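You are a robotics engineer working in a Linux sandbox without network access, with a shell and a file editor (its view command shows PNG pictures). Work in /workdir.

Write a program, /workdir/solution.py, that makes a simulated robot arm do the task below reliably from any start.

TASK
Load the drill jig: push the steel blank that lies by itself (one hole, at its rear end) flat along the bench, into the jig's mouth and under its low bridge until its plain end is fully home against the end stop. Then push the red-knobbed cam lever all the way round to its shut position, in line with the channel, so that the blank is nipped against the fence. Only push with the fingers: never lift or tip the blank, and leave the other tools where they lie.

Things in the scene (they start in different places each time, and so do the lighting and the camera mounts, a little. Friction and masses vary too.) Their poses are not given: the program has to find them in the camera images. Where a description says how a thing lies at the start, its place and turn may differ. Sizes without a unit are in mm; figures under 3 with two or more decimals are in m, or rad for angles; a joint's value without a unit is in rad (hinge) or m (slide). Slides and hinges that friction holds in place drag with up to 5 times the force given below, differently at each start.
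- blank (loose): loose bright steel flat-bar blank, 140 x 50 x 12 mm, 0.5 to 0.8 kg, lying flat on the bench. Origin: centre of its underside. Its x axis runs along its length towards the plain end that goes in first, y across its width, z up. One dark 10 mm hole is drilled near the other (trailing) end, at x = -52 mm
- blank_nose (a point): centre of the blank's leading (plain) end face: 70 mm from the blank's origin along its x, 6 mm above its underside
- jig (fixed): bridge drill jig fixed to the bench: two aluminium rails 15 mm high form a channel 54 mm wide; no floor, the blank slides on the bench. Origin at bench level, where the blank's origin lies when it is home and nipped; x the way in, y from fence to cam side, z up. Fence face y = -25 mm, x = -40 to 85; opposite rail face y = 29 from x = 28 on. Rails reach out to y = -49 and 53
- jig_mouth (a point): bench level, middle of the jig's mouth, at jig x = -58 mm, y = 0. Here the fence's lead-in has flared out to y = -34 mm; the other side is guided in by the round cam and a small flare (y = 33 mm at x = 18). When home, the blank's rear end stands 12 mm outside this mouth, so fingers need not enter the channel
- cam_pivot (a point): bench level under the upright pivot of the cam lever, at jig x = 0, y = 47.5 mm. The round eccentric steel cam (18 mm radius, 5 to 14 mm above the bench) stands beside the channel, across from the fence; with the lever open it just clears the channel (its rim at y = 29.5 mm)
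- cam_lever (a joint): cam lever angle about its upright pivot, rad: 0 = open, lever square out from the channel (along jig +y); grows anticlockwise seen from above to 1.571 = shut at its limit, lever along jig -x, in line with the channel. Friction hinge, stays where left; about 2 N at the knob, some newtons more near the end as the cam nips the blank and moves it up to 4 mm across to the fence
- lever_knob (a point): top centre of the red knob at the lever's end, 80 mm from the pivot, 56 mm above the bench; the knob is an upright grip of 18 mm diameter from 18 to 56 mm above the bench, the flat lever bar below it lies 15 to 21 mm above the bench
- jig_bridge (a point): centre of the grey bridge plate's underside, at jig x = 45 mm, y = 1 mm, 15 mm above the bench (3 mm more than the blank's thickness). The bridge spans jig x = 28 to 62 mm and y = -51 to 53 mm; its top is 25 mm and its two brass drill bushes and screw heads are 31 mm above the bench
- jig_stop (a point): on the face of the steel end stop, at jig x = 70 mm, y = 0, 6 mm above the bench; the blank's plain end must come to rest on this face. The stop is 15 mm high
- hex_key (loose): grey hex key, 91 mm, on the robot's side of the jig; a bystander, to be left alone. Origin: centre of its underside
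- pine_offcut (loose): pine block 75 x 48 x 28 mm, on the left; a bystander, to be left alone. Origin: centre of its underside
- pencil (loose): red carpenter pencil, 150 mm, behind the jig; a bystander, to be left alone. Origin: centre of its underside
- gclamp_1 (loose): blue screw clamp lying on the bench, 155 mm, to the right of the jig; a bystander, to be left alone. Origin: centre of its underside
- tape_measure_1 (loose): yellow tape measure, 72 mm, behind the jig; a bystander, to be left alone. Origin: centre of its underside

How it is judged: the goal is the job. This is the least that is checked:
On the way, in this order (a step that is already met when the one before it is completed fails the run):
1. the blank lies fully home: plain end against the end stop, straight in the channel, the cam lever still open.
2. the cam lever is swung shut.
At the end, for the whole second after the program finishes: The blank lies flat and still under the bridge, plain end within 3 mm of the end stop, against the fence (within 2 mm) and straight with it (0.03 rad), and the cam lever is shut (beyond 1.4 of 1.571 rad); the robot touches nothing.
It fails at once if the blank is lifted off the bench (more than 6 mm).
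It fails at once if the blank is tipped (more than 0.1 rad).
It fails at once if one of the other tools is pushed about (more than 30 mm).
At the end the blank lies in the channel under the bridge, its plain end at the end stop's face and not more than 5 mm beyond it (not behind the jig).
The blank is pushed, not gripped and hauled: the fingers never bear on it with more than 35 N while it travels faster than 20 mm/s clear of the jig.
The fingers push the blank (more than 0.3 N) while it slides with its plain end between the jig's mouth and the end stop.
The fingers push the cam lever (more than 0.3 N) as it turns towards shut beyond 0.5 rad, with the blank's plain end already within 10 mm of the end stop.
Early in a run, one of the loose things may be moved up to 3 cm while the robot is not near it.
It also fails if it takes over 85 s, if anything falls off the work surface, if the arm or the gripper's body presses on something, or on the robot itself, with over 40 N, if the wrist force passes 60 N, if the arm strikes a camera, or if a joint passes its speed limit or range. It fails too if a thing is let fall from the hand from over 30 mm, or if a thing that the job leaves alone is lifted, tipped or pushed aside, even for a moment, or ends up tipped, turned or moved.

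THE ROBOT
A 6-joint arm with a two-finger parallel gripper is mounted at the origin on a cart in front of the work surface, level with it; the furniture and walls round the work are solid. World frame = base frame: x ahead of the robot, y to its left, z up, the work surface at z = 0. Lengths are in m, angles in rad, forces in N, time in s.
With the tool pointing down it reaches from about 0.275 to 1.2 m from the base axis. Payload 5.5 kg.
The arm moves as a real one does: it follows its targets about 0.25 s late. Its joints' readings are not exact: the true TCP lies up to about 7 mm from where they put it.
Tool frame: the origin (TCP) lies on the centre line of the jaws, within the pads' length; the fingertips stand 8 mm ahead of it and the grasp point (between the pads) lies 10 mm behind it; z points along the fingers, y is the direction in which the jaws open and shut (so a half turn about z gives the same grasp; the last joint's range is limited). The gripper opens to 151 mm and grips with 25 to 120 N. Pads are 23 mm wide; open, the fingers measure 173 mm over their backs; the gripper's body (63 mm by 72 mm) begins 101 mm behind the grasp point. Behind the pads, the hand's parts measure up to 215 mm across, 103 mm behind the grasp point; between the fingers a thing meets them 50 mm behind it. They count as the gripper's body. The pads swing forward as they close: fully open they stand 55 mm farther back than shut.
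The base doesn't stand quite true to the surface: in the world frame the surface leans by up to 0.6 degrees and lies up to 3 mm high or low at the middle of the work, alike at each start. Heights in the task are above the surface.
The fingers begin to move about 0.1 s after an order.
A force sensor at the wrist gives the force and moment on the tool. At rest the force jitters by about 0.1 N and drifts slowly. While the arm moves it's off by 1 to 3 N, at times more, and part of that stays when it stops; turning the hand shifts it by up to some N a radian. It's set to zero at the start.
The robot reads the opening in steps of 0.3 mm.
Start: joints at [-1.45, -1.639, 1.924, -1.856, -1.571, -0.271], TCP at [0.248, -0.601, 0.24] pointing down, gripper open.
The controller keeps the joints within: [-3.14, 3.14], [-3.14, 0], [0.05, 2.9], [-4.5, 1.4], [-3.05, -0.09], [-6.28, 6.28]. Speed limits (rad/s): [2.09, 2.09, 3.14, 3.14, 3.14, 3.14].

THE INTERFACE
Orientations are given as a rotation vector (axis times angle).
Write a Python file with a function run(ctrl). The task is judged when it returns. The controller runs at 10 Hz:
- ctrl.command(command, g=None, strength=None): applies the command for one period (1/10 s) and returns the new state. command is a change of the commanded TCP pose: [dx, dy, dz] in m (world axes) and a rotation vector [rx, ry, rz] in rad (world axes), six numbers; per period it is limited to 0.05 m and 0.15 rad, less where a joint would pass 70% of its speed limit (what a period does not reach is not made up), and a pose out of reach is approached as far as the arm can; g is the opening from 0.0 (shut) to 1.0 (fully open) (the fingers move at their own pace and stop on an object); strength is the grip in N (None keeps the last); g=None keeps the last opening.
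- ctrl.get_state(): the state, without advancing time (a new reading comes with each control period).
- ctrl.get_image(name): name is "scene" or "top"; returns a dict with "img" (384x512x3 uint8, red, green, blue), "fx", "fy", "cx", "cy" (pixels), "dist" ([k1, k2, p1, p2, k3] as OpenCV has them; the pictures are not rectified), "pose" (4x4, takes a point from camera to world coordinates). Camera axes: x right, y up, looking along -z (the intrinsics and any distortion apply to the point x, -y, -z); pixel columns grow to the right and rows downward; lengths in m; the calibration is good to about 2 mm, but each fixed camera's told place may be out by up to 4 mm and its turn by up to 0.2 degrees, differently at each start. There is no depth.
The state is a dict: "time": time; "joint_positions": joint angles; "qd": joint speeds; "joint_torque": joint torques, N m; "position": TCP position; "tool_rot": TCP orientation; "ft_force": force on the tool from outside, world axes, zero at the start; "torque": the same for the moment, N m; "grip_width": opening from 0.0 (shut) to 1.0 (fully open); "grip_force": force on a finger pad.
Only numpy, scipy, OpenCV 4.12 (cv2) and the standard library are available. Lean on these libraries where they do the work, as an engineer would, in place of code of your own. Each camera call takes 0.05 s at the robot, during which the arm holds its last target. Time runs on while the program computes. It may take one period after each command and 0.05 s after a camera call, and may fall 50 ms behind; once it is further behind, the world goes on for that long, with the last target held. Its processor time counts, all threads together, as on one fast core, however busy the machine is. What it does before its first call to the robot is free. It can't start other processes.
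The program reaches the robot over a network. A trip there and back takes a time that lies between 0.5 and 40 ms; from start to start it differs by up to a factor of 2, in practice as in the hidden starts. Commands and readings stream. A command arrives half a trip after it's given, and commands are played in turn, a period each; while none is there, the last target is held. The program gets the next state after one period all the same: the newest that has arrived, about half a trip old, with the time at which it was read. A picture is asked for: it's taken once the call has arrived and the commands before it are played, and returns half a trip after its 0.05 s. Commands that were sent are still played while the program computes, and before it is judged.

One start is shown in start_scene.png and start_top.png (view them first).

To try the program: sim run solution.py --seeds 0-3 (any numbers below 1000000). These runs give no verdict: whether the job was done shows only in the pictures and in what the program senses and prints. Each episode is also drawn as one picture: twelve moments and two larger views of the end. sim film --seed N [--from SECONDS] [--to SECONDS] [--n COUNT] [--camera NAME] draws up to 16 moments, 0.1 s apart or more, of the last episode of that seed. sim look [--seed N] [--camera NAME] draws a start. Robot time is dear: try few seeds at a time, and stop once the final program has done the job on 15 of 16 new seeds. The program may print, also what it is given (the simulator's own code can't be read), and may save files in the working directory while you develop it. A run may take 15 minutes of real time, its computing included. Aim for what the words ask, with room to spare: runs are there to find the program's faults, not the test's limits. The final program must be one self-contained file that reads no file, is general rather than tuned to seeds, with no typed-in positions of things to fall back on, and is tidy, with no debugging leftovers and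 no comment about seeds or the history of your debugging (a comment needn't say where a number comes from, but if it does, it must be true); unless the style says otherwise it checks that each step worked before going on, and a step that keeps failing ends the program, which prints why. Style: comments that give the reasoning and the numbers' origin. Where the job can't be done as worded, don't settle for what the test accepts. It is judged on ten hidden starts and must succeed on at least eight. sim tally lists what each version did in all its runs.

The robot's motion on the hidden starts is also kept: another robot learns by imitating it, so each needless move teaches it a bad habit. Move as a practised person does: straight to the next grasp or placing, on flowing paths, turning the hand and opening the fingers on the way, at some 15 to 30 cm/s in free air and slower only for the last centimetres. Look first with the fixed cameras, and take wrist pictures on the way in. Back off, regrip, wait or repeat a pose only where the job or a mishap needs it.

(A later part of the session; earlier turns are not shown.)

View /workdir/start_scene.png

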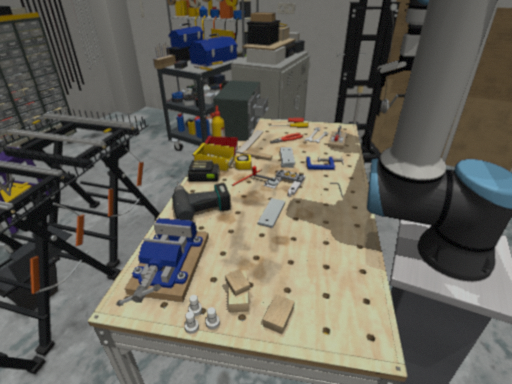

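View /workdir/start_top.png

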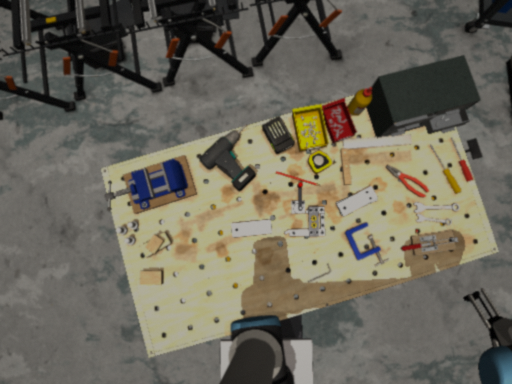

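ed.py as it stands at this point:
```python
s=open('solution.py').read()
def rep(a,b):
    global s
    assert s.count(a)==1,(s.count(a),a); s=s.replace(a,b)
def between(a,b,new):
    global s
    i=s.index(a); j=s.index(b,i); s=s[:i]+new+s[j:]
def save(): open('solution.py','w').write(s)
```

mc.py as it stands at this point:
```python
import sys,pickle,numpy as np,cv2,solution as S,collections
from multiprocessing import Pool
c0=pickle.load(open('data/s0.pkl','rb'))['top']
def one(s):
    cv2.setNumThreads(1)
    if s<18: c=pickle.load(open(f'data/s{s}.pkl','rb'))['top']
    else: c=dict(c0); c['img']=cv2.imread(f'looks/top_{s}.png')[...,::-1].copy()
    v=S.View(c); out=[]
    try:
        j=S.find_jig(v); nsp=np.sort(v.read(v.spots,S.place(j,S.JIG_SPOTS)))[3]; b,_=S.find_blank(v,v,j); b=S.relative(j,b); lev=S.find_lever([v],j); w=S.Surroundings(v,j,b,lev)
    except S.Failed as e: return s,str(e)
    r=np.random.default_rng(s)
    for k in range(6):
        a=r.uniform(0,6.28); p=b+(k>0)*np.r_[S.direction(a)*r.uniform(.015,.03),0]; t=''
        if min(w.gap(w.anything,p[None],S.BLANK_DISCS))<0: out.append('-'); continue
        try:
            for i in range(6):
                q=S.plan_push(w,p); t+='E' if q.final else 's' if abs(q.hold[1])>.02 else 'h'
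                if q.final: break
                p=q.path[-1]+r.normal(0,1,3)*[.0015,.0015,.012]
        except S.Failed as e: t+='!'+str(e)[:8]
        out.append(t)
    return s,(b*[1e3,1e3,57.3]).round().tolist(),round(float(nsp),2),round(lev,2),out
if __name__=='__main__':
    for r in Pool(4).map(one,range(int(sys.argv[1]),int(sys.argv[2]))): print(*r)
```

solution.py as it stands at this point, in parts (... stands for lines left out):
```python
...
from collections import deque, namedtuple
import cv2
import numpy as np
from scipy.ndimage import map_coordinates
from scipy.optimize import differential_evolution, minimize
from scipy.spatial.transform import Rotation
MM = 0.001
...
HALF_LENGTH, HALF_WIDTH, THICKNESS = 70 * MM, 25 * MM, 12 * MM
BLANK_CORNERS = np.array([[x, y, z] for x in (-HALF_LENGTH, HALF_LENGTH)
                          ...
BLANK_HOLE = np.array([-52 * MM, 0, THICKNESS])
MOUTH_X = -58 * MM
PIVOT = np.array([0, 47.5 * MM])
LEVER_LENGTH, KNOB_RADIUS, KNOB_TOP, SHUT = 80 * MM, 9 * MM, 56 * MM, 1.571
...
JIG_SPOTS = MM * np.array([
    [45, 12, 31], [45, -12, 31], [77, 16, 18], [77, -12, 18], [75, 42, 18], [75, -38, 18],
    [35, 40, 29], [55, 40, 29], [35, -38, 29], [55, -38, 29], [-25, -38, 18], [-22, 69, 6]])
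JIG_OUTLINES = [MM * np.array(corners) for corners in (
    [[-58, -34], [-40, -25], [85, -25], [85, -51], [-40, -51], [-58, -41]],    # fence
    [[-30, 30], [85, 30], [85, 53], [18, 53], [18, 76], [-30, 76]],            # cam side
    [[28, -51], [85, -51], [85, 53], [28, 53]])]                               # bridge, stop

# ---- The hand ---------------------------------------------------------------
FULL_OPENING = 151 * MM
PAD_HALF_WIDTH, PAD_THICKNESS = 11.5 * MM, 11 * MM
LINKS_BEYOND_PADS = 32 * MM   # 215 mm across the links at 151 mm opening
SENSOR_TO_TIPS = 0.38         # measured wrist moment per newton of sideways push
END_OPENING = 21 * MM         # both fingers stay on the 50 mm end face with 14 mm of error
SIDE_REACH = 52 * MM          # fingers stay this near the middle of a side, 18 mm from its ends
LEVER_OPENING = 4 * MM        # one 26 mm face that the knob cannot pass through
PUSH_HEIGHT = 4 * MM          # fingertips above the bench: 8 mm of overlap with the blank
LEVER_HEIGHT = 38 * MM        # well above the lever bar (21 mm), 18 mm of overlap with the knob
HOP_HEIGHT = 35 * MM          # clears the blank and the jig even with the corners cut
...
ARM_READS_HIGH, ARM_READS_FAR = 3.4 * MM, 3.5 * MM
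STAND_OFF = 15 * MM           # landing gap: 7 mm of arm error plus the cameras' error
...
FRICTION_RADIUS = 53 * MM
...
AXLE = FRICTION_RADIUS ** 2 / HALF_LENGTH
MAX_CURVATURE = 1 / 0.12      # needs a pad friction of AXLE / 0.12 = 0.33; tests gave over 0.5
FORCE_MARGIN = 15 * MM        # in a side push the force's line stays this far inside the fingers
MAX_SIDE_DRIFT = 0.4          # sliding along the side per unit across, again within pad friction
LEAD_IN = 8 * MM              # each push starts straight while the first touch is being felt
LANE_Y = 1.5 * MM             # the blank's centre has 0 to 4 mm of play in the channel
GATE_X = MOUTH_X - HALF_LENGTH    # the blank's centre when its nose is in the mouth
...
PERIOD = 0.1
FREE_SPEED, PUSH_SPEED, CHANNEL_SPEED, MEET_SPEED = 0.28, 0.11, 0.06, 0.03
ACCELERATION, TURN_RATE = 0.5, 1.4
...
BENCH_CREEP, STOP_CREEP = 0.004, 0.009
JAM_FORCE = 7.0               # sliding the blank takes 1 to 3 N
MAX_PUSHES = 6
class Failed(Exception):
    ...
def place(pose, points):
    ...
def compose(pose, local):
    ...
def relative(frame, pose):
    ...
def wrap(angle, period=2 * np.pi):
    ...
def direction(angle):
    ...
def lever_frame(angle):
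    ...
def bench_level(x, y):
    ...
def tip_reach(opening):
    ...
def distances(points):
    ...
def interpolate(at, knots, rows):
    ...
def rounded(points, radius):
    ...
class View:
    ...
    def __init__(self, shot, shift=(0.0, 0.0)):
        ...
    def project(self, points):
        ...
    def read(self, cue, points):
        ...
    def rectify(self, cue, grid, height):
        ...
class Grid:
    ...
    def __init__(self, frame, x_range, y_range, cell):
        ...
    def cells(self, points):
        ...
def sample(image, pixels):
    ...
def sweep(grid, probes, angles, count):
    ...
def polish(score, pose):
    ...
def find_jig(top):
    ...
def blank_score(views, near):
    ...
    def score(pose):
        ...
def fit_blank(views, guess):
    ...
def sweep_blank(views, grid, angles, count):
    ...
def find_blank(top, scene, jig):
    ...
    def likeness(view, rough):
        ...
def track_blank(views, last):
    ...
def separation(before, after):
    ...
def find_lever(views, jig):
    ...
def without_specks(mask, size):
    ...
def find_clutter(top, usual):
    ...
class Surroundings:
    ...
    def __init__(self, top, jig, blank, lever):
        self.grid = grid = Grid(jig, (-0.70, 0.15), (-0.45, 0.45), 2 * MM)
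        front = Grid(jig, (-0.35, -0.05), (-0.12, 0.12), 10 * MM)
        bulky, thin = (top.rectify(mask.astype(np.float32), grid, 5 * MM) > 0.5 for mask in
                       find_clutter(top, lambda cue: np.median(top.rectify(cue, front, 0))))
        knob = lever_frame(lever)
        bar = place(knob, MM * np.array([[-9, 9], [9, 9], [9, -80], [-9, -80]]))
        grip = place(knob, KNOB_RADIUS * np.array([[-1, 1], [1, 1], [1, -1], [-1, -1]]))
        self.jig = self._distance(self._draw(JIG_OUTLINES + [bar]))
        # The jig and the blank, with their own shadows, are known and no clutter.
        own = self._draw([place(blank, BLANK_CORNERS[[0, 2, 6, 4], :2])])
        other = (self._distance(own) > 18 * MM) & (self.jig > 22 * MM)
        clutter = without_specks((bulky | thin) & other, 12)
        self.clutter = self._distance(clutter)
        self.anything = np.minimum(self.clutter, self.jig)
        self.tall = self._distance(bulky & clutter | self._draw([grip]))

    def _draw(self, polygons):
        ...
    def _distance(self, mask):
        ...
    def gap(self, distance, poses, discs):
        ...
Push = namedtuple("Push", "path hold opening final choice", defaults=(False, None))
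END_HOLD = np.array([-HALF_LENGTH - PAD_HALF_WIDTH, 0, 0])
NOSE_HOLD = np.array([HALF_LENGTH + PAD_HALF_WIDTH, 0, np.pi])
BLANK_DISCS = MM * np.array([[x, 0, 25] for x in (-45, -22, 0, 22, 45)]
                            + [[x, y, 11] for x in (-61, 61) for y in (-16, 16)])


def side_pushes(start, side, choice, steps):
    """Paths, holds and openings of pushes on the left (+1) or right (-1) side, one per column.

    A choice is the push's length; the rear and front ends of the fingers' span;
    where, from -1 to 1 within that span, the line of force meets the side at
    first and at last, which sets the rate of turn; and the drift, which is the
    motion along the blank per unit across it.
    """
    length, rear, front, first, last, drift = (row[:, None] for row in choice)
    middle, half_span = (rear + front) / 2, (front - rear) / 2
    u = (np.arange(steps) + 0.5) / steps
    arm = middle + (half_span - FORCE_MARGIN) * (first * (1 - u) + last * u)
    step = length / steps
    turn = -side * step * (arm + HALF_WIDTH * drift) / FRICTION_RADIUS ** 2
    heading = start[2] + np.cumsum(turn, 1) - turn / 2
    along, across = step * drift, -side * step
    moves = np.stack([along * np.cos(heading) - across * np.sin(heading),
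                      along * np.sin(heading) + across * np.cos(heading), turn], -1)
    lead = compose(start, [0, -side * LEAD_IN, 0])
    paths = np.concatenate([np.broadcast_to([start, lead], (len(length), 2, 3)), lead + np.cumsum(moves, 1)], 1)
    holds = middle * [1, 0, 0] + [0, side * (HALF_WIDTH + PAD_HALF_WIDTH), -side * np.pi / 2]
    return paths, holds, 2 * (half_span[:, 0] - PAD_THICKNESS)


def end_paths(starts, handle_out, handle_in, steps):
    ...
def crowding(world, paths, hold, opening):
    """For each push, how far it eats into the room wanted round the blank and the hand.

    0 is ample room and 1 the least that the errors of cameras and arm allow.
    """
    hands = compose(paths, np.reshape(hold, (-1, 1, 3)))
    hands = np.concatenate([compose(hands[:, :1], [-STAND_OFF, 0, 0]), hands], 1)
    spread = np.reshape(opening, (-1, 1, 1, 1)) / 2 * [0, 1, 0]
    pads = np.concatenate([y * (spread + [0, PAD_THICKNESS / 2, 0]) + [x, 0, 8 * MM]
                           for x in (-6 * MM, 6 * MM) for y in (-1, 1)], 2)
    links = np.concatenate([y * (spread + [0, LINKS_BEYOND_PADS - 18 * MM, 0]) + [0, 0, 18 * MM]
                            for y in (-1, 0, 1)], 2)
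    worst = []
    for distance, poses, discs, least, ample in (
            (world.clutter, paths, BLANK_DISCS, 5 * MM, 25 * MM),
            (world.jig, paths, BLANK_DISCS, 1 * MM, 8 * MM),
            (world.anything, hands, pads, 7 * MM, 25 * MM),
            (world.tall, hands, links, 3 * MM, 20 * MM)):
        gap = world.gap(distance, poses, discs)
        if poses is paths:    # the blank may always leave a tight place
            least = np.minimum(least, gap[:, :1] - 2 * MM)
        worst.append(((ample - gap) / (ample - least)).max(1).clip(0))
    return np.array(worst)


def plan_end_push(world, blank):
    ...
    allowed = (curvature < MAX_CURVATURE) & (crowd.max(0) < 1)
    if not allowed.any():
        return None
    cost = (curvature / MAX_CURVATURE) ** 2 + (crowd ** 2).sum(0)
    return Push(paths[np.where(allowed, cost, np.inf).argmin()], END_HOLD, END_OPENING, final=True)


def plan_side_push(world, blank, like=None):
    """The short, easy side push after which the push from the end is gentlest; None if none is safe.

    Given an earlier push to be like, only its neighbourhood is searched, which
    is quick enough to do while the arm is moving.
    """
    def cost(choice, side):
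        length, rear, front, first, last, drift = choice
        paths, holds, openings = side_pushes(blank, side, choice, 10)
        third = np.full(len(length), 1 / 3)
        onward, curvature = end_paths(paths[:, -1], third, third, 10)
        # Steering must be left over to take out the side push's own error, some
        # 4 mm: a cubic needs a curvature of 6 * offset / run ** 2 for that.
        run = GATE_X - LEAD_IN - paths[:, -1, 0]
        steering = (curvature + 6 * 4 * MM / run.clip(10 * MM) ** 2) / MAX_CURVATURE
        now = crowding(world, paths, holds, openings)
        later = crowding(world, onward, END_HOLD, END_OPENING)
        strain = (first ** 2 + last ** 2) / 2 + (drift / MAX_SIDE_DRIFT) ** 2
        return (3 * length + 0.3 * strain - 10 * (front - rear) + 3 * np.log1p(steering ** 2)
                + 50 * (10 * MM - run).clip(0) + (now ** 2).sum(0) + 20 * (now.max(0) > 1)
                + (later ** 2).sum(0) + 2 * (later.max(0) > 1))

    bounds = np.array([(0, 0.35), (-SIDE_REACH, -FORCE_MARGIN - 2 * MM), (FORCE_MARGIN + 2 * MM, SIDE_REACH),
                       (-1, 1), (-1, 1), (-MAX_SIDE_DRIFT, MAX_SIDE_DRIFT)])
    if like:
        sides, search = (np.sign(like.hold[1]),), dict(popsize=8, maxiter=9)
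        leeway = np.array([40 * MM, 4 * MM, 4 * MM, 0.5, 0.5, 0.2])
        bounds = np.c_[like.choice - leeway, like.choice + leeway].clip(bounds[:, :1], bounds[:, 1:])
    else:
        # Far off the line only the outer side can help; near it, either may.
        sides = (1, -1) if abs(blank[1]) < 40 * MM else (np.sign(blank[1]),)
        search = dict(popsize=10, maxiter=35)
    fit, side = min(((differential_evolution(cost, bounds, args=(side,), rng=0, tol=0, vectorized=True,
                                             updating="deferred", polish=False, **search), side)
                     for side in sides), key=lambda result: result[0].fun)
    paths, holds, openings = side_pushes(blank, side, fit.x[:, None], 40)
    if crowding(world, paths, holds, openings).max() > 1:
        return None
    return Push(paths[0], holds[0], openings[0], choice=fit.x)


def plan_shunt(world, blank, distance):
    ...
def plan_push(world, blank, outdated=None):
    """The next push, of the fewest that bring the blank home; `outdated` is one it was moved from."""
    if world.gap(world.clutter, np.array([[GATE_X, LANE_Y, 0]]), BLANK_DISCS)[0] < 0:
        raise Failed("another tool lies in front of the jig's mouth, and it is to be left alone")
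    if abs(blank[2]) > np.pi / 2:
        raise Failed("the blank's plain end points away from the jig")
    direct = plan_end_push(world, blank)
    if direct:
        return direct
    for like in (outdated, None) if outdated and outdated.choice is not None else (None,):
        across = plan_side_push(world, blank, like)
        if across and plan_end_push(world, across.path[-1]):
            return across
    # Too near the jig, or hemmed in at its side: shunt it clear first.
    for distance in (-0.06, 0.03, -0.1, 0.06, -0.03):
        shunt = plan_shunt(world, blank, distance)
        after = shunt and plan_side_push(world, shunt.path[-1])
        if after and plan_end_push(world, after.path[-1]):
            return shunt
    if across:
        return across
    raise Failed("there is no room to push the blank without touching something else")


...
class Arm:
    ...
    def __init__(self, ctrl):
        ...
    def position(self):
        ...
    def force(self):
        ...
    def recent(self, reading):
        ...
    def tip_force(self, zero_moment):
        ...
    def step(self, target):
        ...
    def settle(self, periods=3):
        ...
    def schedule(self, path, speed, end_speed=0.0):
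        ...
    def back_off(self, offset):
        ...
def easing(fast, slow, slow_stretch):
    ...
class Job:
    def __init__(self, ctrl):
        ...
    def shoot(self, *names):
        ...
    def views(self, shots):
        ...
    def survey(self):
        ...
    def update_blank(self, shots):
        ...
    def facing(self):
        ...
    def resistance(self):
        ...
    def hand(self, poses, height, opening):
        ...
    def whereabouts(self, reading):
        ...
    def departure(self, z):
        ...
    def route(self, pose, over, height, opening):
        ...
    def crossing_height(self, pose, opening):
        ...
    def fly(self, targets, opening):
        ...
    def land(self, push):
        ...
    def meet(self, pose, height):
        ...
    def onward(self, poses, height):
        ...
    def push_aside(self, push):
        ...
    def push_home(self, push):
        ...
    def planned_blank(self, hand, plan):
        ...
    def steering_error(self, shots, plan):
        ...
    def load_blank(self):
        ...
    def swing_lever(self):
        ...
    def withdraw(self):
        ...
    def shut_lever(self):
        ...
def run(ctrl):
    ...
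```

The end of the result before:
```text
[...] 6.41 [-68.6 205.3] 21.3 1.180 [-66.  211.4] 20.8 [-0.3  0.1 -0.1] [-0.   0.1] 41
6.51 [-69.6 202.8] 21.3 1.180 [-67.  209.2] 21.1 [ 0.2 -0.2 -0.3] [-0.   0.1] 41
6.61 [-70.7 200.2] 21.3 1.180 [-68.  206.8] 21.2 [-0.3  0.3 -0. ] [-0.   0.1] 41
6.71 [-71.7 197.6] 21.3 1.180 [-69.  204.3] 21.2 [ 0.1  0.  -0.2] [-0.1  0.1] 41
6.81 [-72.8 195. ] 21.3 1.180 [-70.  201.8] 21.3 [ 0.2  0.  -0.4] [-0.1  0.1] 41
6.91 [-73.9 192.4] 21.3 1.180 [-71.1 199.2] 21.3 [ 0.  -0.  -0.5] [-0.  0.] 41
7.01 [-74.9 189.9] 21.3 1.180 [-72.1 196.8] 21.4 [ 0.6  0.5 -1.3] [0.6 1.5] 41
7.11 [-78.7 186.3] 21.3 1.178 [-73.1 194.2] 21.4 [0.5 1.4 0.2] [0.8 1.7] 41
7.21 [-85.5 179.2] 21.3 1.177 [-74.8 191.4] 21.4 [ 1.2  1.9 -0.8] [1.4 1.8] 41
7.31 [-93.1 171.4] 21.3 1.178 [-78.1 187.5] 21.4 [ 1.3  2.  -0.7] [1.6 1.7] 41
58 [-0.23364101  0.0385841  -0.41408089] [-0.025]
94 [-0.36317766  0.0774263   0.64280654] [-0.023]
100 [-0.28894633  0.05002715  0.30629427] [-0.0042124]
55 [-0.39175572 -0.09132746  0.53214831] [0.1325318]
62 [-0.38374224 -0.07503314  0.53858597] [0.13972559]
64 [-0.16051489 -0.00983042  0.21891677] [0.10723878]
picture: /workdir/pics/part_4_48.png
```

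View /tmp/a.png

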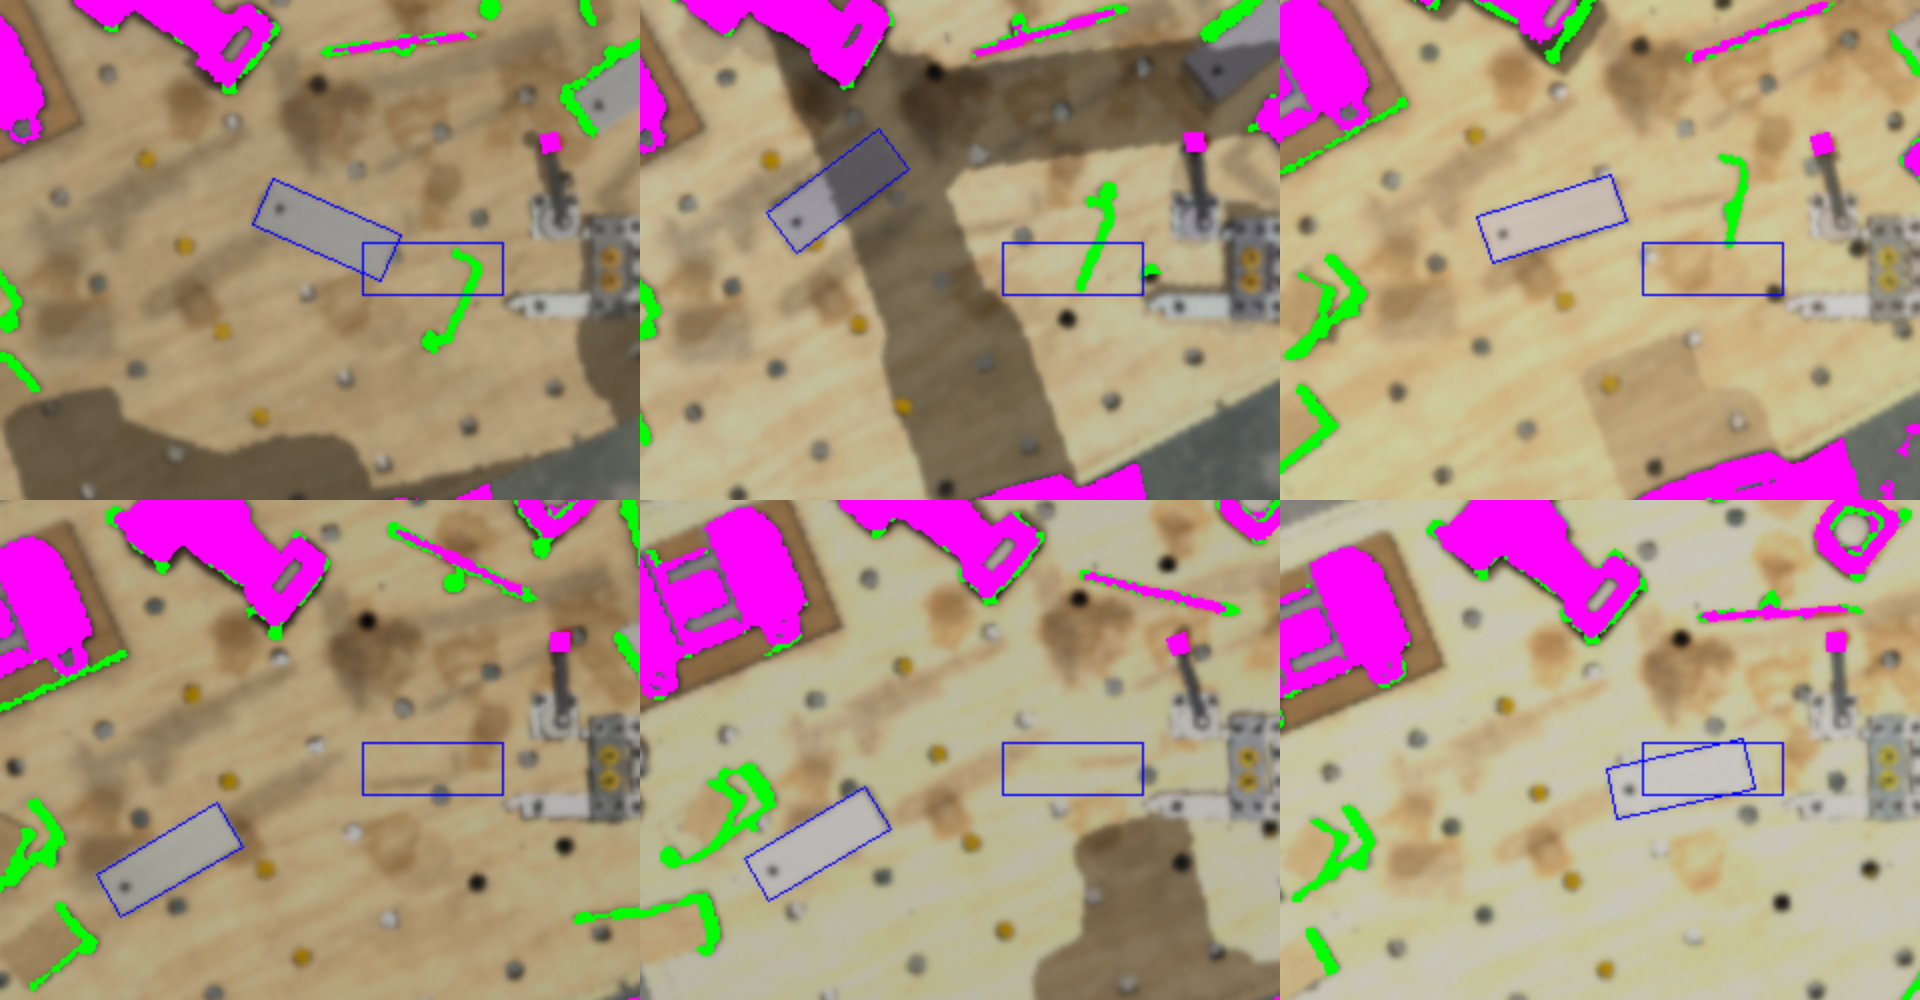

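```bash
cd /workdir; python3 - <<'E'
import pickle,cv2,numpy as np
L=pickle.load(open('data/run48.pkl','rb'))
a=cv2.imread('pics/part_4_48.png'); print(a.shape)
h,w=a.shape[0]//(2 if a.shape[0]>600 else 1),a.shape[1]//(2 if a.shape[0]>600 else 4)
t=a[-h:,:w] if a.shape[0]>600 else a[:,2*w:3*w]
t=t[int(h*.25):int(h*.65),int(w*.35):int(w*.7)]
d=[m for m in L['im'] if m[1]=='top'][1][2]['img'][140:260,200:340,::-1]
cv2.imwrite('/tmp/a.png',np.hstack([cv2.resize(t,(840,720),interpolation=2),cv2.resize(d,(840,720),interpolation=2)]))
E
```

View /tmp/a.png

```text
(900, 1200, 3)
```

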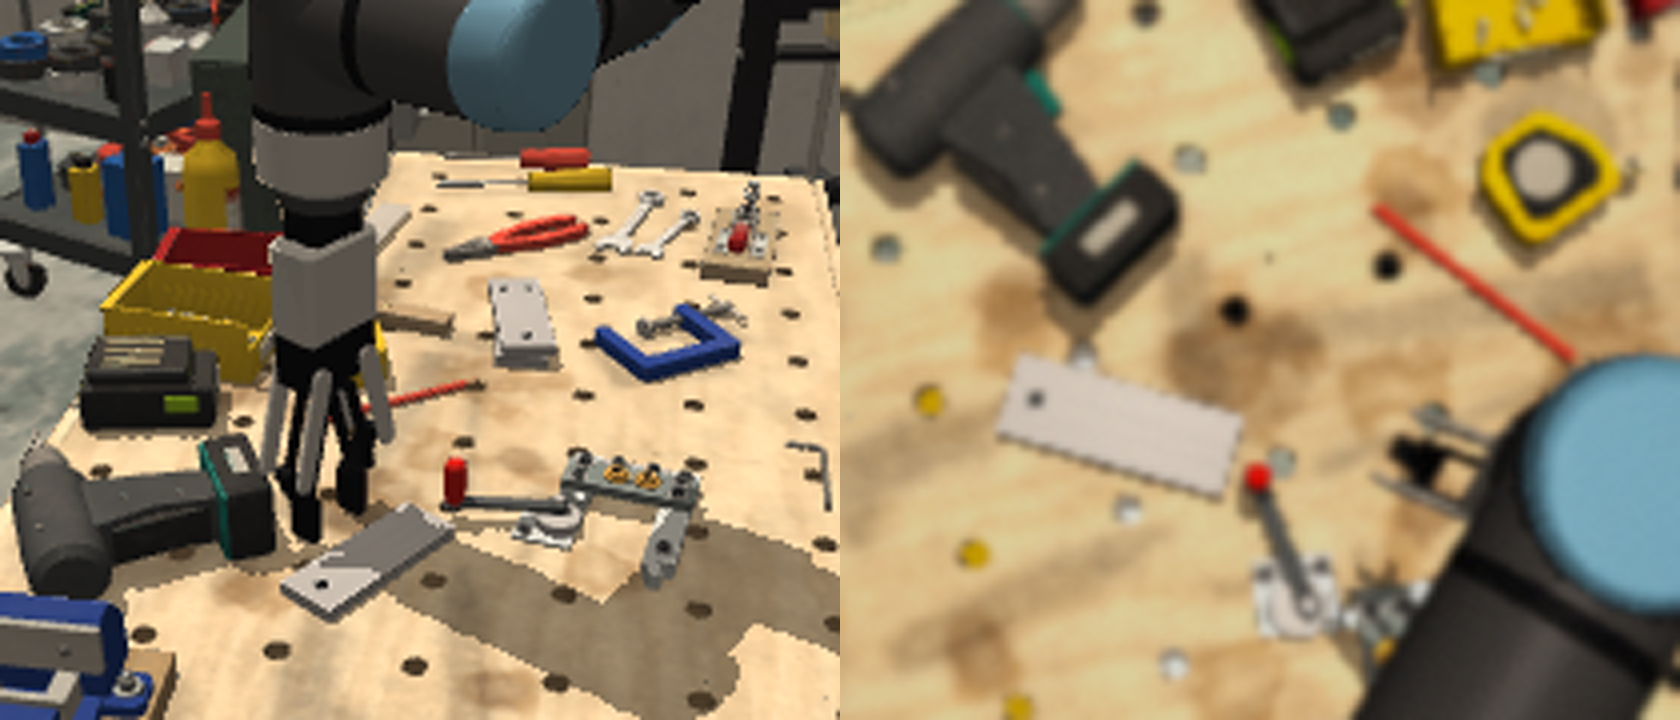

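```bash
cd /workdir; python3 - <<'E'
from ed import *
rep("without_specks((bulky | thin) & other, 12)","without_specks((bulky | thin) & other, 18)")
between("    links = np.concatenate","    worst = []",'''    links = np.concatenate([y * (spread + [0, LINKS_BEYOND_PADS - 10 * MM, 0]) + [x, 0, 12 * MM]
                            for x in (12 * MM - LINKS_HALF_WIDTH, LINKS_HALF_WIDTH - 12 * MM)
                            for y in (-1, 0, 1)], 2)
''')
rep("(world.tall, hands, links, 3 * MM, 20 * MM)","(world.tall, hands, links, 5 * MM, 25 * MM)")
rep("SENSOR_TO_TIPS =","LINKS_HALF_WIDTH = 23 * MM    # the links' plates stand out beside the pads, as pictures show\nSENSOR_TO_TIPS =")
between("    A choice is the push's length","    u = (np.arange(steps)",'''    A choice is the push's length; half the fingers' span; where, from -1 to 1 of
    the room that leaves, they stand along the side; where, from -1 to 1 within
    the span, the line of force lies at first and at last, which sets the rate of
    turn; and the drift, which is the motion along the blank per unit across it.
    """
    length, half_span, stance, first, last, drift = (row[:, None] for row in choice)
    middle = stance * (SIDE_REACH - half_span)
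''')
rep("        length, rear, front, first, last, drift = choice","        length, half_span, _, first, last, drift = choice")
rep("- 10 * (front - rear) +","- 20 * half_span +")
between("    bounds = np.array([(0, 0.35)","    if like:",'''    bounds = np.array([(0, 0.35), (FORCE_MARGIN + 2 * MM, SIDE_REACH), (-1, 1), (-1, 1), (-1, 1),
                       (-MAX_SIDE_DRIFT, MAX_SIDE_DRIFT)])
''')
rep("[40 * MM, 4 * MM, 4 * MM, 0.5, 0.5, 0.2]","[40 * MM, 5 * MM, 0.3, 0.5, 0.5, 0.2]")
save()
E
OMP_NUM_THREADS=1 python3 mc.py 0 110 > /tmp/mc; grep -E '!|ss' /tmp/mc; grep -o "'[a-zA-Z!]*" /tmp/mc | sort | uniq -c;  OMP_NUM_THREADS=1 python3 off.py $(for s in $(seq 0 17); do echo data/s$s.pkl; done) | cut -c60-
```

```text
9 [-359.0, 220.0, 25.0] 0.2 -0.01 ['!another ', '!another ', '!another ', '!another ', '!another ', '!another ']
34 [-311.0, 69.0, 15.0] 0.14 0.11 ['!another ', '!another ', '!another ', '!another ', '!another ', '!another ']
48 [-107.0, 171.0, -23.0] 0.21 0.24 ['ssE', 'sE', 'hsE', 'sE', '-', '!there is']
50 [-304.0, 29.0, -17.0] 0.24 0.13 ['sE', 'sE', 'sE', 'sE', '!there is', 'sE']
55 [-392.0, -91.0, 30.0] 0.16 0.01 ['sE', 'sE', 'sE', 'E', 'ss!there is', 'sss!there is']
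58 [-234.0, 39.0, -24.0] 0.13 0.14 ['!another ', '!another ', '!another ', '!another ', '!another ', '!another ']
59 [-245.0, -63.0, 51.0] 0.19 0.01 ['hsE', 'sE', 'hsE', 'ssE', 'sE', 'sE']
62 [-384.0, -75.0, 31.0] 0.25 0.29 ['E', 'ss!there is', 'hE', '-', 'ss!there is', '!there is']
64 [-161.0, -10.0, 13.0] 0.18 0.07 ['hE', 'ssE', 'ssE', 'sE', 'hE', 'ssE']
68 [-125.0, -91.0, -25.0] 0.17 0.18 ['hsE', 'hsE', 'hsE', 'sE', 'hssE', 'hsE']
87 [-134.0, -84.0, -28.0] 0.24 0.24 ['hsE', 'hsE', 'ssE', 'ssE', 'hsE', 'hhsE']
94 [-363.0, 77.0, 37.0] 0.2 0.08 ['!another ', '!another ', '!another ', '!another ', '!another ', '!another ']
96 [-151.0, 136.0, 25.0] 0.22 0.3 ['sE', 'sE', 'ssE', 'sE', 'hsE', 'hsE']
100 [-289.0, 50.0, 18.0] 0.15 0.24 ['!another ', '!another ', '!another ', '!another ', '!another ', '!another ']
    662 '
     30 '!another
      3 '!there
    155 'E
      3 'hE
      1 'hhsE
     27 'hsE
      1 'hssE
    426 'sE
      3 'ss!there
      8 'ssE
      1 'sss!there
3s  o81 side->[-389.  -43.   15.] [0. 0. 0. 0.] 0.68s END R=997 [0.   0.   0.06 0.  ]
  o75 side->[-203.   -1.    1.] [0. 0. 0. 0.] 0.39s END R=2119 [0. 0. 0. 0.]
6s  END R=154 [0.   0.   0.12 0.  ]
  END R=158 [0.   0.   0.68 0.  ]
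7s  o21 side->[-168.  -83.   -8.] [0. 0. 0. 0.] 0.80s o79 side->[-196.    1.    1.] [0. 0. 0. 0.] 0.38s END R=2935 [0. 0. 0. 0.]
7s  o81 side->[-429.   52.  -16.] [0.   0.   0.   0.15] 0.32s END R=931 [0.   0.   0.06 0.  ]
  END R=122 [0. 0. 0. 0.]
2s  o28 side->[-215.    1.    1.] [0. 0. 0. 0.] 0.41s END R=4324 [0. 0. 0. 0.]
5s  END R=163 [0. 0. 0. 0.]
8s  FAIL another tool lies in front of the jig's mouth, and it is to be left alone
54s  END R=140 [0. 0. 0. 0.]
s  o80 side->[-311.  -50.   22.] [0.4 0.  0.  0. ] 0.41s END R=466 [0.   0.   0.   0.55]
71s  o81 side->[-196.   23.  -16.] [0. 0. 0. 0.] 0.84s END R=222 [0. 0. 0. 0.]
43s  o81 side->[-245.    2.   -0.] [0. 0. 0. 0.] 0.40s END R=6205 [0. 0. 0. 0.]
42s  o13 side->[-296.   67.  -29.] [0.   0.   0.   0.87] 0.44s END R=328 [0. 0. 0. 0.]
49s  o80 side->[-187.    2.   -0.] [0. 0. 0. 0.] 0.36s END R=2380 [0. 0. 0. 0.]
s  o78 side->[-190.   -9.    8.] [0.   0.   0.3  0.23] 0.71s END R=375 [0. 0. 0. 0.]
s  o80 side->[-220.    2.   -0.] [0. 0. 0. 0.] 0.71s END R=13379 [0. 0. 0. 0.]
```

```bash
cd /workdir; python3 - <<'E'
from ed import *
between("def plan_side_push","    def cost(",'''def plan_side_push(world, blank, sides, like=None):
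    """The short, easy side push after which the push from the end is gentlest; None if none is safe.

    Given an earlier choice to be like, only its neighbourhood is searched, which
    is quick enough to do while the arm is moving.
    """
''')
between("    if like:","    fit, side = min(",'''    search = dict(popsize=10, maxiter=35)
    if like is not None:
        search = dict(popsize=8, maxiter=9)
        leeway = np.array([40 * MM, 5 * MM, 0.3, 0.5, 0.5, 0.2])
        bounds = np.c_[like - leeway, like + leeway].clip(bounds[:, :1], bounds[:, 1:])
''')
rep("- 20 * half_span +","- 30 * half_span +")
between("    for like in (outdated, None)","    raise Failed(\"there is no room",'''
    def suffices(push):
        return push and plan_end_push(world, push.path[-1])

    if outdated and outdated.choice is not None:
        across = plan_side_push(world, blank, [np.sign(outdated.hold[1])], outdated.choice)
        if suffices(across):
            return across
    # Far off the line it is the outer side that helps; near it, either may.
    outer = 1 if blank[1] > 0 else -1
    sides = [outer, -outer] if abs(blank[1]) < 40 * MM else [outer]
    across = plan_side_push(world, blank, sides)
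    if suffices(across):
        return across
    # Too near the jig, or hemmed in: it may help to push it the other way, or to shunt it first.
    if len(sides) == 1:
        away = plan_side_push(world, blank, [-outer])
        if suffices(away):
            return away
    for distance in (-0.06, 0.03, -0.1, 0.06, -0.03):
        shunt = plan_shunt(world, blank, distance)
        if shunt and suffices(plan_side_push(world, shunt.path[-1], sides)):
            return shunt
    if across:
        return across
''')
save()
E
OMP_NUM_THREADS=1 python3 mc.py 0 110 > /tmp/mc; grep -E '!there|sss' /tmp/mc; grep -o "'[a-zA-Z!]\+" /tmp/mc | sort | uniq -c; awk 'length>118{print FILENAME": "FNR}' solution.py; sed -n '/^# =* The arm/,$p' solution.py
```

```text
48 [-107.0, 171.0, -23.0] 0.21 0.24 ['ssE', 'sE', 'hsE', 'sE', '-', '!there is']
50 [-304.0, 29.0, -17.0] 0.24 0.13 ['sE', 'sE', 'sE', 'sE', '!there is', 'sE']
62 [-384.0, -75.0, 31.0] 0.25 0.29 ['E', 'sssssE', '-', 'E', 's!there is', 'E']
     30 '!another
      2 '!there
    158 'E
      3 'hE
     18 'hsE
      2 'hssE
      1 's!there
    435 'sE
      2 'shE
      6 'ssE
      1 'sssssE
# =============================== The arm =====================================

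class Arm:
    """The arm with its tool pointing down, moved along paths of hand poses."""

    def __init__(self, ctrl):
        self.ctrl = ctrl
        self.states = deque([ctrl.get_state()], maxlen=6)
        axes = Rotation.from_rotvec(self.states[-1]["tool_rot"]).as_matrix()
        self.target = np.r_[self.position, np.arctan2(axes[1, 0], axes[0, 0])]
        self.opening = FULL_OPENING
        self.speed = 0.0

    @property
    def position(self):
        return self.states[-1]["position"]

    def force(self):
        return self.states[-1]["ft_force"]

    def recent(self, reading):
        """A reading's level just now, to measure a contact from: the sensor's zero wanders."""
        return np.median([state[reading] for state in self.states], axis=0)

    def tip_force(self, zero_moment):
        """Level force on the fingertips from the wrist moment, ten times quieter than the force."""
        moment = self.states[-1]["torque"] - zero_moment
        return np.array([-moment[1], moment[0]]) / SENSOR_TO_TIPS

    def step(self, target):
        change = target - self.target
        self.states.append(self.ctrl.command([*change[:3], 0, 0, change[3]], g=self.opening / FULL_OPENING))
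        self.target = np.array(target)
        self.speed = np.linalg.norm(change[:3]) / PERIOD

    def settle(self, periods=3):
        """Let the arm, which runs 0.25 s late, catch up."""
        for _ in range(periods):
            self.step(self.target)

    def schedule(self, path, speed, end_speed=0.0):
        """Hand poses, one for each period, along a path with bounded acceleration.

        `speed` is a number, or a function of the distance that is left.
        """
        knots = distances(path * [1, 1, 1, 0.02])    # a turn on the spot has some length too
        along = np.linspace(0, knots[-1], max(3, int(knots[-1] / (0.5 * MM))))
        poses = interpolate(along, knots, path)
        limit = np.minimum(speed(knots[-1] - along) if callable(speed) else speed,
                           TURN_RATE / (np.abs(np.gradient(poses[:, 3], along)) + 1e-6))
        limit[0], limit[-1] = min(limit[0], self.speed), min(limit[-1], end_speed)
        gain = 2 * ACCELERATION * along
        squared = np.minimum(np.minimum.accumulate(limit ** 2 - gain) + gain,
                             np.minimum.accumulate((limit ** 2 + gain)[::-1])[::-1] - gain)
        pace = np.sqrt(squared.clip(0))
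        times = np.r_[0, np.cumsum(2 * np.diff(along) / (pace[1:] + pace[:-1]))]
        return interpolate(np.linspace(0, times[-1], int(times[-1] / PERIOD) + 2)[1:], times, poses)

    def back_off(self, offset):
        """Relieve a hard contact at once, by a step back from where the hand really is."""
        self.step(np.r_[self.position + offset, self.target[3]])
        self.speed = 0.0


def easing(fast, slow, slow_stretch):
    """A speed law that is down to `slow` for the last stretch of a path.

    Speed falls in proportion to the distance left, gently enough for the late
    arm to have slowed down as well when it gets there.
    """
    return lambda left: np.clip((left - slow_stretch) / 0.25, slow, fast)


# =============================== The job =====================================

class Job:
    def __init__(self, ctrl):
        self.ctrl = ctrl
        self.arm = Arm(ctrl)
        self.shifts = {"top": np.zeros(2), "scene": np.zeros(2)}
        # What the arm reads at a place, beyond its usual error, less what the cameras say.
        self.bias = np.zeros(3)    # corrected at each touch
        self.met_blank = None    # whether the last approach found the blank
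        self.nudged = False      # the blank has been seen to move by itself
        self.unloaded = None     # the wrist moment just before the fingers touched
        self.push_turn = None    # while the fingers touch: from the hand's heading to the way they push

    # ---- Looking ----

    def shoot(self, *names):
        return [(name, self.ctrl.get_image(name)) for name in names or self.shifts]

    def views(self, shots):
        return [View(shot, self.shifts[name]) for name, shot in shots]

    def survey(self):
        top, scene = self.views(self.shoot())
        self.jig = find_jig(top)
        in_top, in_scene = find_blank(top, scene, self.jig)
        # The cameras' mount errors are independent: make them meet half way.
        half = (in_scene - in_top)[:2] / 2
        top.shift = self.shifts["top"] = half
        scene.shift = self.shifts["scene"] = -half
        self.jig[:2] += half
        self.blank = relative(self.jig, fit_blank([top, scene], in_top + [*half, 0])[0])
        self.lever = find_lever([top, scene], self.jig)
        if self.lever > 0.8:
            raise Failed("the cam lever is not open")
        self.world = Surroundings(top, self.jig, self.blank, self.lever)

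    def update_blank(self, shots):
        """Take the blank's pose from new pictures, if they show it; return how far off it was."""
        pose, seen = track_blank(self.views(shots), compose(self.jig, self.blank))
        if seen < 0.5:
            return 0.0
        before, self.blank = self.blank, relative(self.jig, pose)
        return separation(before, self.blank)

    # ---- Moving ----

    @property
    def facing(self):
        return direction(self.arm.target[3] + self.push_turn)

    def resistance(self):
        """Force against the fingers' pushing face."""
        return -self.arm.tip_force(self.unloaded) @ self.facing

    def hand(self, poses, height, opening):
        """Arm targets for hand poses in the jig's frame, fingertips at a height above the bench."""
        x, y, heading = compose(self.jig, np.atleast_2d(poses)).T
        z = bench_level(x, y) + height + tip_reach(opening) + ARM_READS_HIGH
        stretch = 1 + ARM_READS_FAR / np.hypot(x, y)
        # The hand is the same after a half turn: take the nearer way round.
        heading = heading - heading[0] + self.arm.target[3] + wrap(heading[0] - self.arm.target[3], np.pi)
        targets = np.stack([x * stretch, y * stretch, z, heading], -1) + [*self.bias, 0]
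        return targets if np.ndim(poses) > 1 else targets[0]

    def whereabouts(self, reading):
        """The place in the jig's frame, with no heading, of an arm position or target."""
        spot = reading[:2] - self.bias[:2]
        return relative(self.jig, np.r_[spot * (1 - ARM_READS_FAR / np.linalg.norm(spot)), self.jig[2]])

    def departure(self, z):
        """Way points that rise to z, leaving a contact backwards so as not to drag it up."""
        way = [self.arm.target]
        if self.push_turn is not None:
            way.append(way[0] - [*(8 * MM * self.facing), 0, 0])
            self.push_turn = None
        if z > way[0][2]:
            way.append(np.r_[way[-1][:2], z, way[0][3]])
        return way

    def route(self, pose, over, height, opening):
        """A flowing path that crosses at fingertip height `over` or more and comes straight down."""
        above = self.hand(pose, over, opening)
        way = self.departure(above[2])
        above[2] = max(above[2], way[-1][2] - np.linalg.norm((above - way[-1])[:2]))
        return rounded(way + [above, self.hand(pose, height, opening)], 0.06)

    def crossing_height(self, pose, opening):
        """A low hop over the blank will do, unless the way is long or passes something tall."""
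        here = self.whereabouts(self.arm.target)
        if np.linalg.norm((pose - here)[:2]) > 0.25:
            return 0.12
        links = np.array([[0, 0, max(self.arm.opening, opening) / 2 + LINKS_BEYOND_PADS]])
        return HOP_HEIGHT if self.world.gap(self.world.tall, np.linspace(here, pose, 12), links).min() > 0 else 0.09

    def fly(self, targets, opening):
        """Follow targets in free air, setting the fingers once they are clear of the bench."""
        arm = self.arm
        for target in targets:
            if arm.position[2] - tip_reach(opening) > bench_level(*target[:2]) + self.bias[2] + 12 * MM:
                arm.opening = opening
            arm.step(target)
            if np.linalg.norm(arm.force()) > 35:
                raise Failed("the hand ran into something")

    def land(self, push):
        """Bring the fingers down behind the face to be pushed; False if the blank has moved."""
        arm = self.arm
        pose = compose(compose(push.path[0], push.hold), [-STAND_OFF, 0, 0])
        # If the fingers missed the blank they may have passed over it: feel for the bench.
        height, creep = (-8 * MM, 12 * MM) if self.met_blank is False else (PUSH_HEIGHT, 0)
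        path = self.route(pose, self.crossing_height(pose, push.opening), height, push.opening)
        targets = arm.schedule(path, easing(FREE_SPEED, MEET_SPEED if self.met_blank else BENCH_CREEP, creep))
        above = distances(targets[::-1, :3])[::-1] + height

        # The blank may be moved while the hand is first on its way.  Look in time to
        # bend the path, and again just before the fingers get down to its level.
        done = 0
        for distance in (0.25, 0.035) if self.met_blank is None and not self.nudged else ():
            look = np.sum(above > distance)
            self.fly(targets[done:look], push.opening)
            shots = self.shoot()
            done = look + 1
            self.fly(targets[look:done], push.opening)
            if self.update_blank(shots) > 4 * MM:
                self.nudged = True
                return False
        low = max(done, np.sum(above > 20 * MM))
        self.fly(targets[done:low], push.opening)
        for target in targets[low:]:
            zero = arm.recent("ft_force")
            arm.step(target)
            if arm.force()[2] - zero[2] > 6:
                error = arm.position[2] - self.hand(pose, 0, push.opening)[2]
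                arm.back_off([0, 0, PUSH_HEIGHT])
                if error > 9 * MM:
                    raise Failed("the fingers came down on something beside the blank")
                self.bias[2] += error
                return True
        if height < 0:
            raise Failed("the fingers did not meet the bench")
        return True

    def meet(self, pose, height):
        """Go forward to where `pose` says the fingers touch, and on until they do.

        Where they do touch corrects the arm's bias in that direction.
        """
        arm = self.arm
        self.push_turn = self.jig[2] + pose[2] - arm.target[3]
        expected = self.hand(pose, height, arm.opening)
        beyond = expected + [*((STAND_OFF + 5 * MM) * self.facing), 0, 0]
        for target in arm.schedule(np.array([arm.target, beyond]), MEET_SPEED, MEET_SPEED):
            before, self.unloaded = arm.position, arm.recent("torque")
            arm.step(target)
            if self.resistance() > 0.4:    # well under the blank's sliding force
                late = ((before + arm.position) / 2 - expected[:3])[:2] @ self.facing
                self.bias[:2] += late * self.facing
                return True
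        return False

    def onward(self, poses, height):
        """Arm path from the present target along hand poses, less those that it has passed."""
        path = self.hand(poses, height, self.arm.opening)
        ahead = (path[:, :2] - self.arm.target[:2]) @ self.facing > 2 * MM
        ahead[-1] = True
        return np.vstack([self.arm.target, path[ahead.argmax():]])

    # ---- The steps ----

    def push_aside(self, push):
        """Move the blank over the open bench to a better place."""
        arm = self.arm
        for target in arm.schedule(self.onward(compose(push.path, push.hold), PUSH_HEIGHT), PUSH_SPEED):
            arm.step(target)
            if self.resistance() > JAM_FORCE:
                arm.back_off([*(-3 * MM * self.facing), 0])
                raise Failed("the blank ran into something on the open bench")
        arm.settle()
        self.blank = push.path[-1]

    def push_home(self, push):
        """Steer the blank into the channel and on to the end stop; False if it isn't home."""
        arm = self.arm
        doubt = 6 * MM    # of the stop's place, now that the blank's end has been felt
        plan = np.vstack([push.path, [2 * doubt, LANE_Y, 0]])
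        path = self.onward(compose(plan, push.hold), PUSH_HEIGHT)
        inside = easing(CHANNEL_SPEED, STOP_CREEP, 3 * doubt)
        targets = arm.schedule(path, lambda left: np.minimum(
            PUSH_SPEED, inside(left) + (left + GATE_X - 2 * doubt).clip(0)), STOP_CREEP)

        # The top camera sees the blank's front half past the wrist.  Its error is
        # taken out by a trim (sideways, turn), fed in slowly enough for both
        # fingers to keep bearing on it.
        trim_rate = np.array([0.15, 1.5])    # per metre pushed
        across = direction(self.jig[2] + np.pi / 2)
        looks = [max(plan[0, 0] + LEAD_IN, x) for x in (GATE_X - 100 * MM, GATE_X - 25 * MM)]
        trim, wanted, shots = np.zeros(2), np.zeros(2), None
        trims = [np.r_[plan[0, 0], trim]]    # the trim in force at each x of the blank
        for before, target in zip(np.vstack([arm.target, targets]), targets):
            most = trim_rate * np.linalg.norm((target - before)[:2])
            trim += np.clip(wanted - trim, -most, most)
            trims.append(np.r_[self.planned_blank(target, plan)[0], trim])
            swing = (push.hold[0] - AXLE) * trim[1]    # the turn is about the axle point
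            arm.step(target + [*((trim[0] + swing) * across), 0, trim[1]])
            self.blank = self.planned_blank(arm.position, plan)
            x = self.blank[0]

            if self.resistance() > JAM_FORCE:
                arm.back_off([*(-3 * MM * self.facing), 0])
                return x > -10 * MM    # nothing but the stop can bar the last 40 mm
            if x > GATE_X + 60 * MM:
                # Between fence and cam the jig does the steering: give way to it.
                drag = arm.tip_force(self.unloaded) @ across
                wanted[0] = trim[0] + (np.sign(drag) * MM if abs(drag) > 0.8 else 0)
            elif shots:
                error, shots = self.steering_error(shots, plan), None
                if error is None:
                    continue
                wanted = interpolate(x, np.array(trims)[:, 0], np.array(trims)[:, 1:]) - error
                # The nose must be in the lane, give or take its play, by the cam plate.
                if abs(wanted[0] - trim[0]) > 3 * MM + trim_rate[0] * (GATE_X + 15 * MM - x) or abs(error[1]) > 0.15:
                    arm.settle()
                    self.blank = self.planned_blank(arm.position, plan) + [0, *error]
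                    return False
            elif looks and looks[0] < x < GATE_X + 10 * MM:
                shots = self.shoot("top")
                looks = [look for look in looks if look > x + 30 * MM]
        raise Failed("the end stop was not felt: the fingers have lost the blank")

    def planned_blank(self, hand, plan):
        """The pose that the blank has reached on its plan when the hand is at this place."""
        return interpolate(self.whereabouts(hand)[0], compose(plan, END_HOLD)[:, 0], plan)

    def steering_error(self, shots, plan):
        """The blank's error from its plan (sideways at the axle, turn); None if it isn't seen."""
        # The picture was taken about a period ago.
        then = self.planned_blank(self.arm.states[-2]["position"], plan)
        pose, seen = fit_blank(self.views(shots), compose(self.jig, then))
        if seen < 0.3:
            return None
        axle = compose(relative(self.jig, pose), [AXLE, 0, 0])
        axles = compose(plan, [AXLE, 0, 0])
        _, sideways, turn = axle - interpolate(axle[0], axles[:, 0], axles)
        noise = 0.015    # of a heading read from half the blank; the channel takes that much anyway
        return np.array([sideways, turn - np.clip(turn, -noise, noise)])

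    def load_blank(self):
        push = None
        for _ in range(MAX_PUSHES):
            push = plan_push(self.world, self.blank, push)
            if not self.land(push):
                continue
            self.met_blank = self.meet(compose(push.path[0], push.hold), PUSH_HEIGHT)
            if self.met_blank and not push.final:
                self.push_aside(push)
            elif self.met_blank and self.push_home(push):
                return
            push = None
            if self.blank[0] < GATE_X + 45 * MM:    # farther in, the jig hides its outline
                self.update_blank(self.shoot())
        raise Failed("the blank was not home after %d pushes" % MAX_PUSHES)

    def swing_lever(self):
        """Push the knob round its arc, the hand turning with it, until the lever's limit is felt."""
        arm = self.arm
        hold = np.array([KNOB_RADIUS + PAD_HALF_WIDTH, 0, np.pi])
        touching = compose(lever_frame(self.lever), hold)
        path = self.route(compose(touching, [-STAND_OFF, 0, 0]), KNOB_TOP + 25 * MM, LEVER_HEIGHT, LEVER_OPENING)
        self.fly(arm.schedule(path, FREE_SPEED), LEVER_OPENING)
        if self.meet(touching, LEVER_HEIGHT):
            doubt = 7 * MM    # the hand's place across the channel may not have been felt
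            spare = 0.15      # rad of path beyond the limit, so that it is surely reached
            path = self.onward(compose(lever_frame(np.linspace(self.lever, SHUT + spare, 60)), hold), LEVER_HEIGHT)
            slow_stretch = spare * np.hypot(LEVER_LENGTH, hold[0]) + doubt
            loads = deque(maxlen=6)
            for target in arm.schedule(path, easing(PUSH_SPEED, STOP_CREEP, slow_stretch), STOP_CREEP):
                arm.step(target)
                # Hinge, nip and the pad's drag are steady loads, of up to about 15 N in
                # all; the limit is a sudden one, and is due once the hand is creeping.
                loads.append(self.resistance())
                creeping = arm.speed < 2 * STOP_CREEP
                if loads[-1] > 25 or creeping and loads[-1] > np.median(loads) + 5:
                    arm.back_off([*(-3 * MM * self.facing), 0])
                    break
        self.withdraw()

    def withdraw(self):
        """Leave the last contact and rise clear of the knob."""
        arm = self.arm
        way = self.departure(bench_level(*arm.target[:2]) + 0.11)
        if len(way) > 1:
            for target in arm.schedule(rounded(way, 0.06), FREE_SPEED):
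                arm.step(target)
        arm.settle(2)

    def shut_lever(self):
        for _ in range(3):
            self.swing_lever()
            views = self.views(self.shoot("scene"))
            self.lever = find_lever(views, self.jig)
            if self.lever > SHUT - 0.1:
                return
        raise Failed("the cam lever stays at %.2f rad" % self.lever)


def run(ctrl):
    job = Job(ctrl)
    try:
        job.survey()
        job.load_blank()
        job.shut_lever()
        print("The blank is home and the lever is shut (seen at %.2f rad)." % job.lever)
    except Failed as reason:
        print("Stopped: %s." % reason)
        job.withdraw()
```

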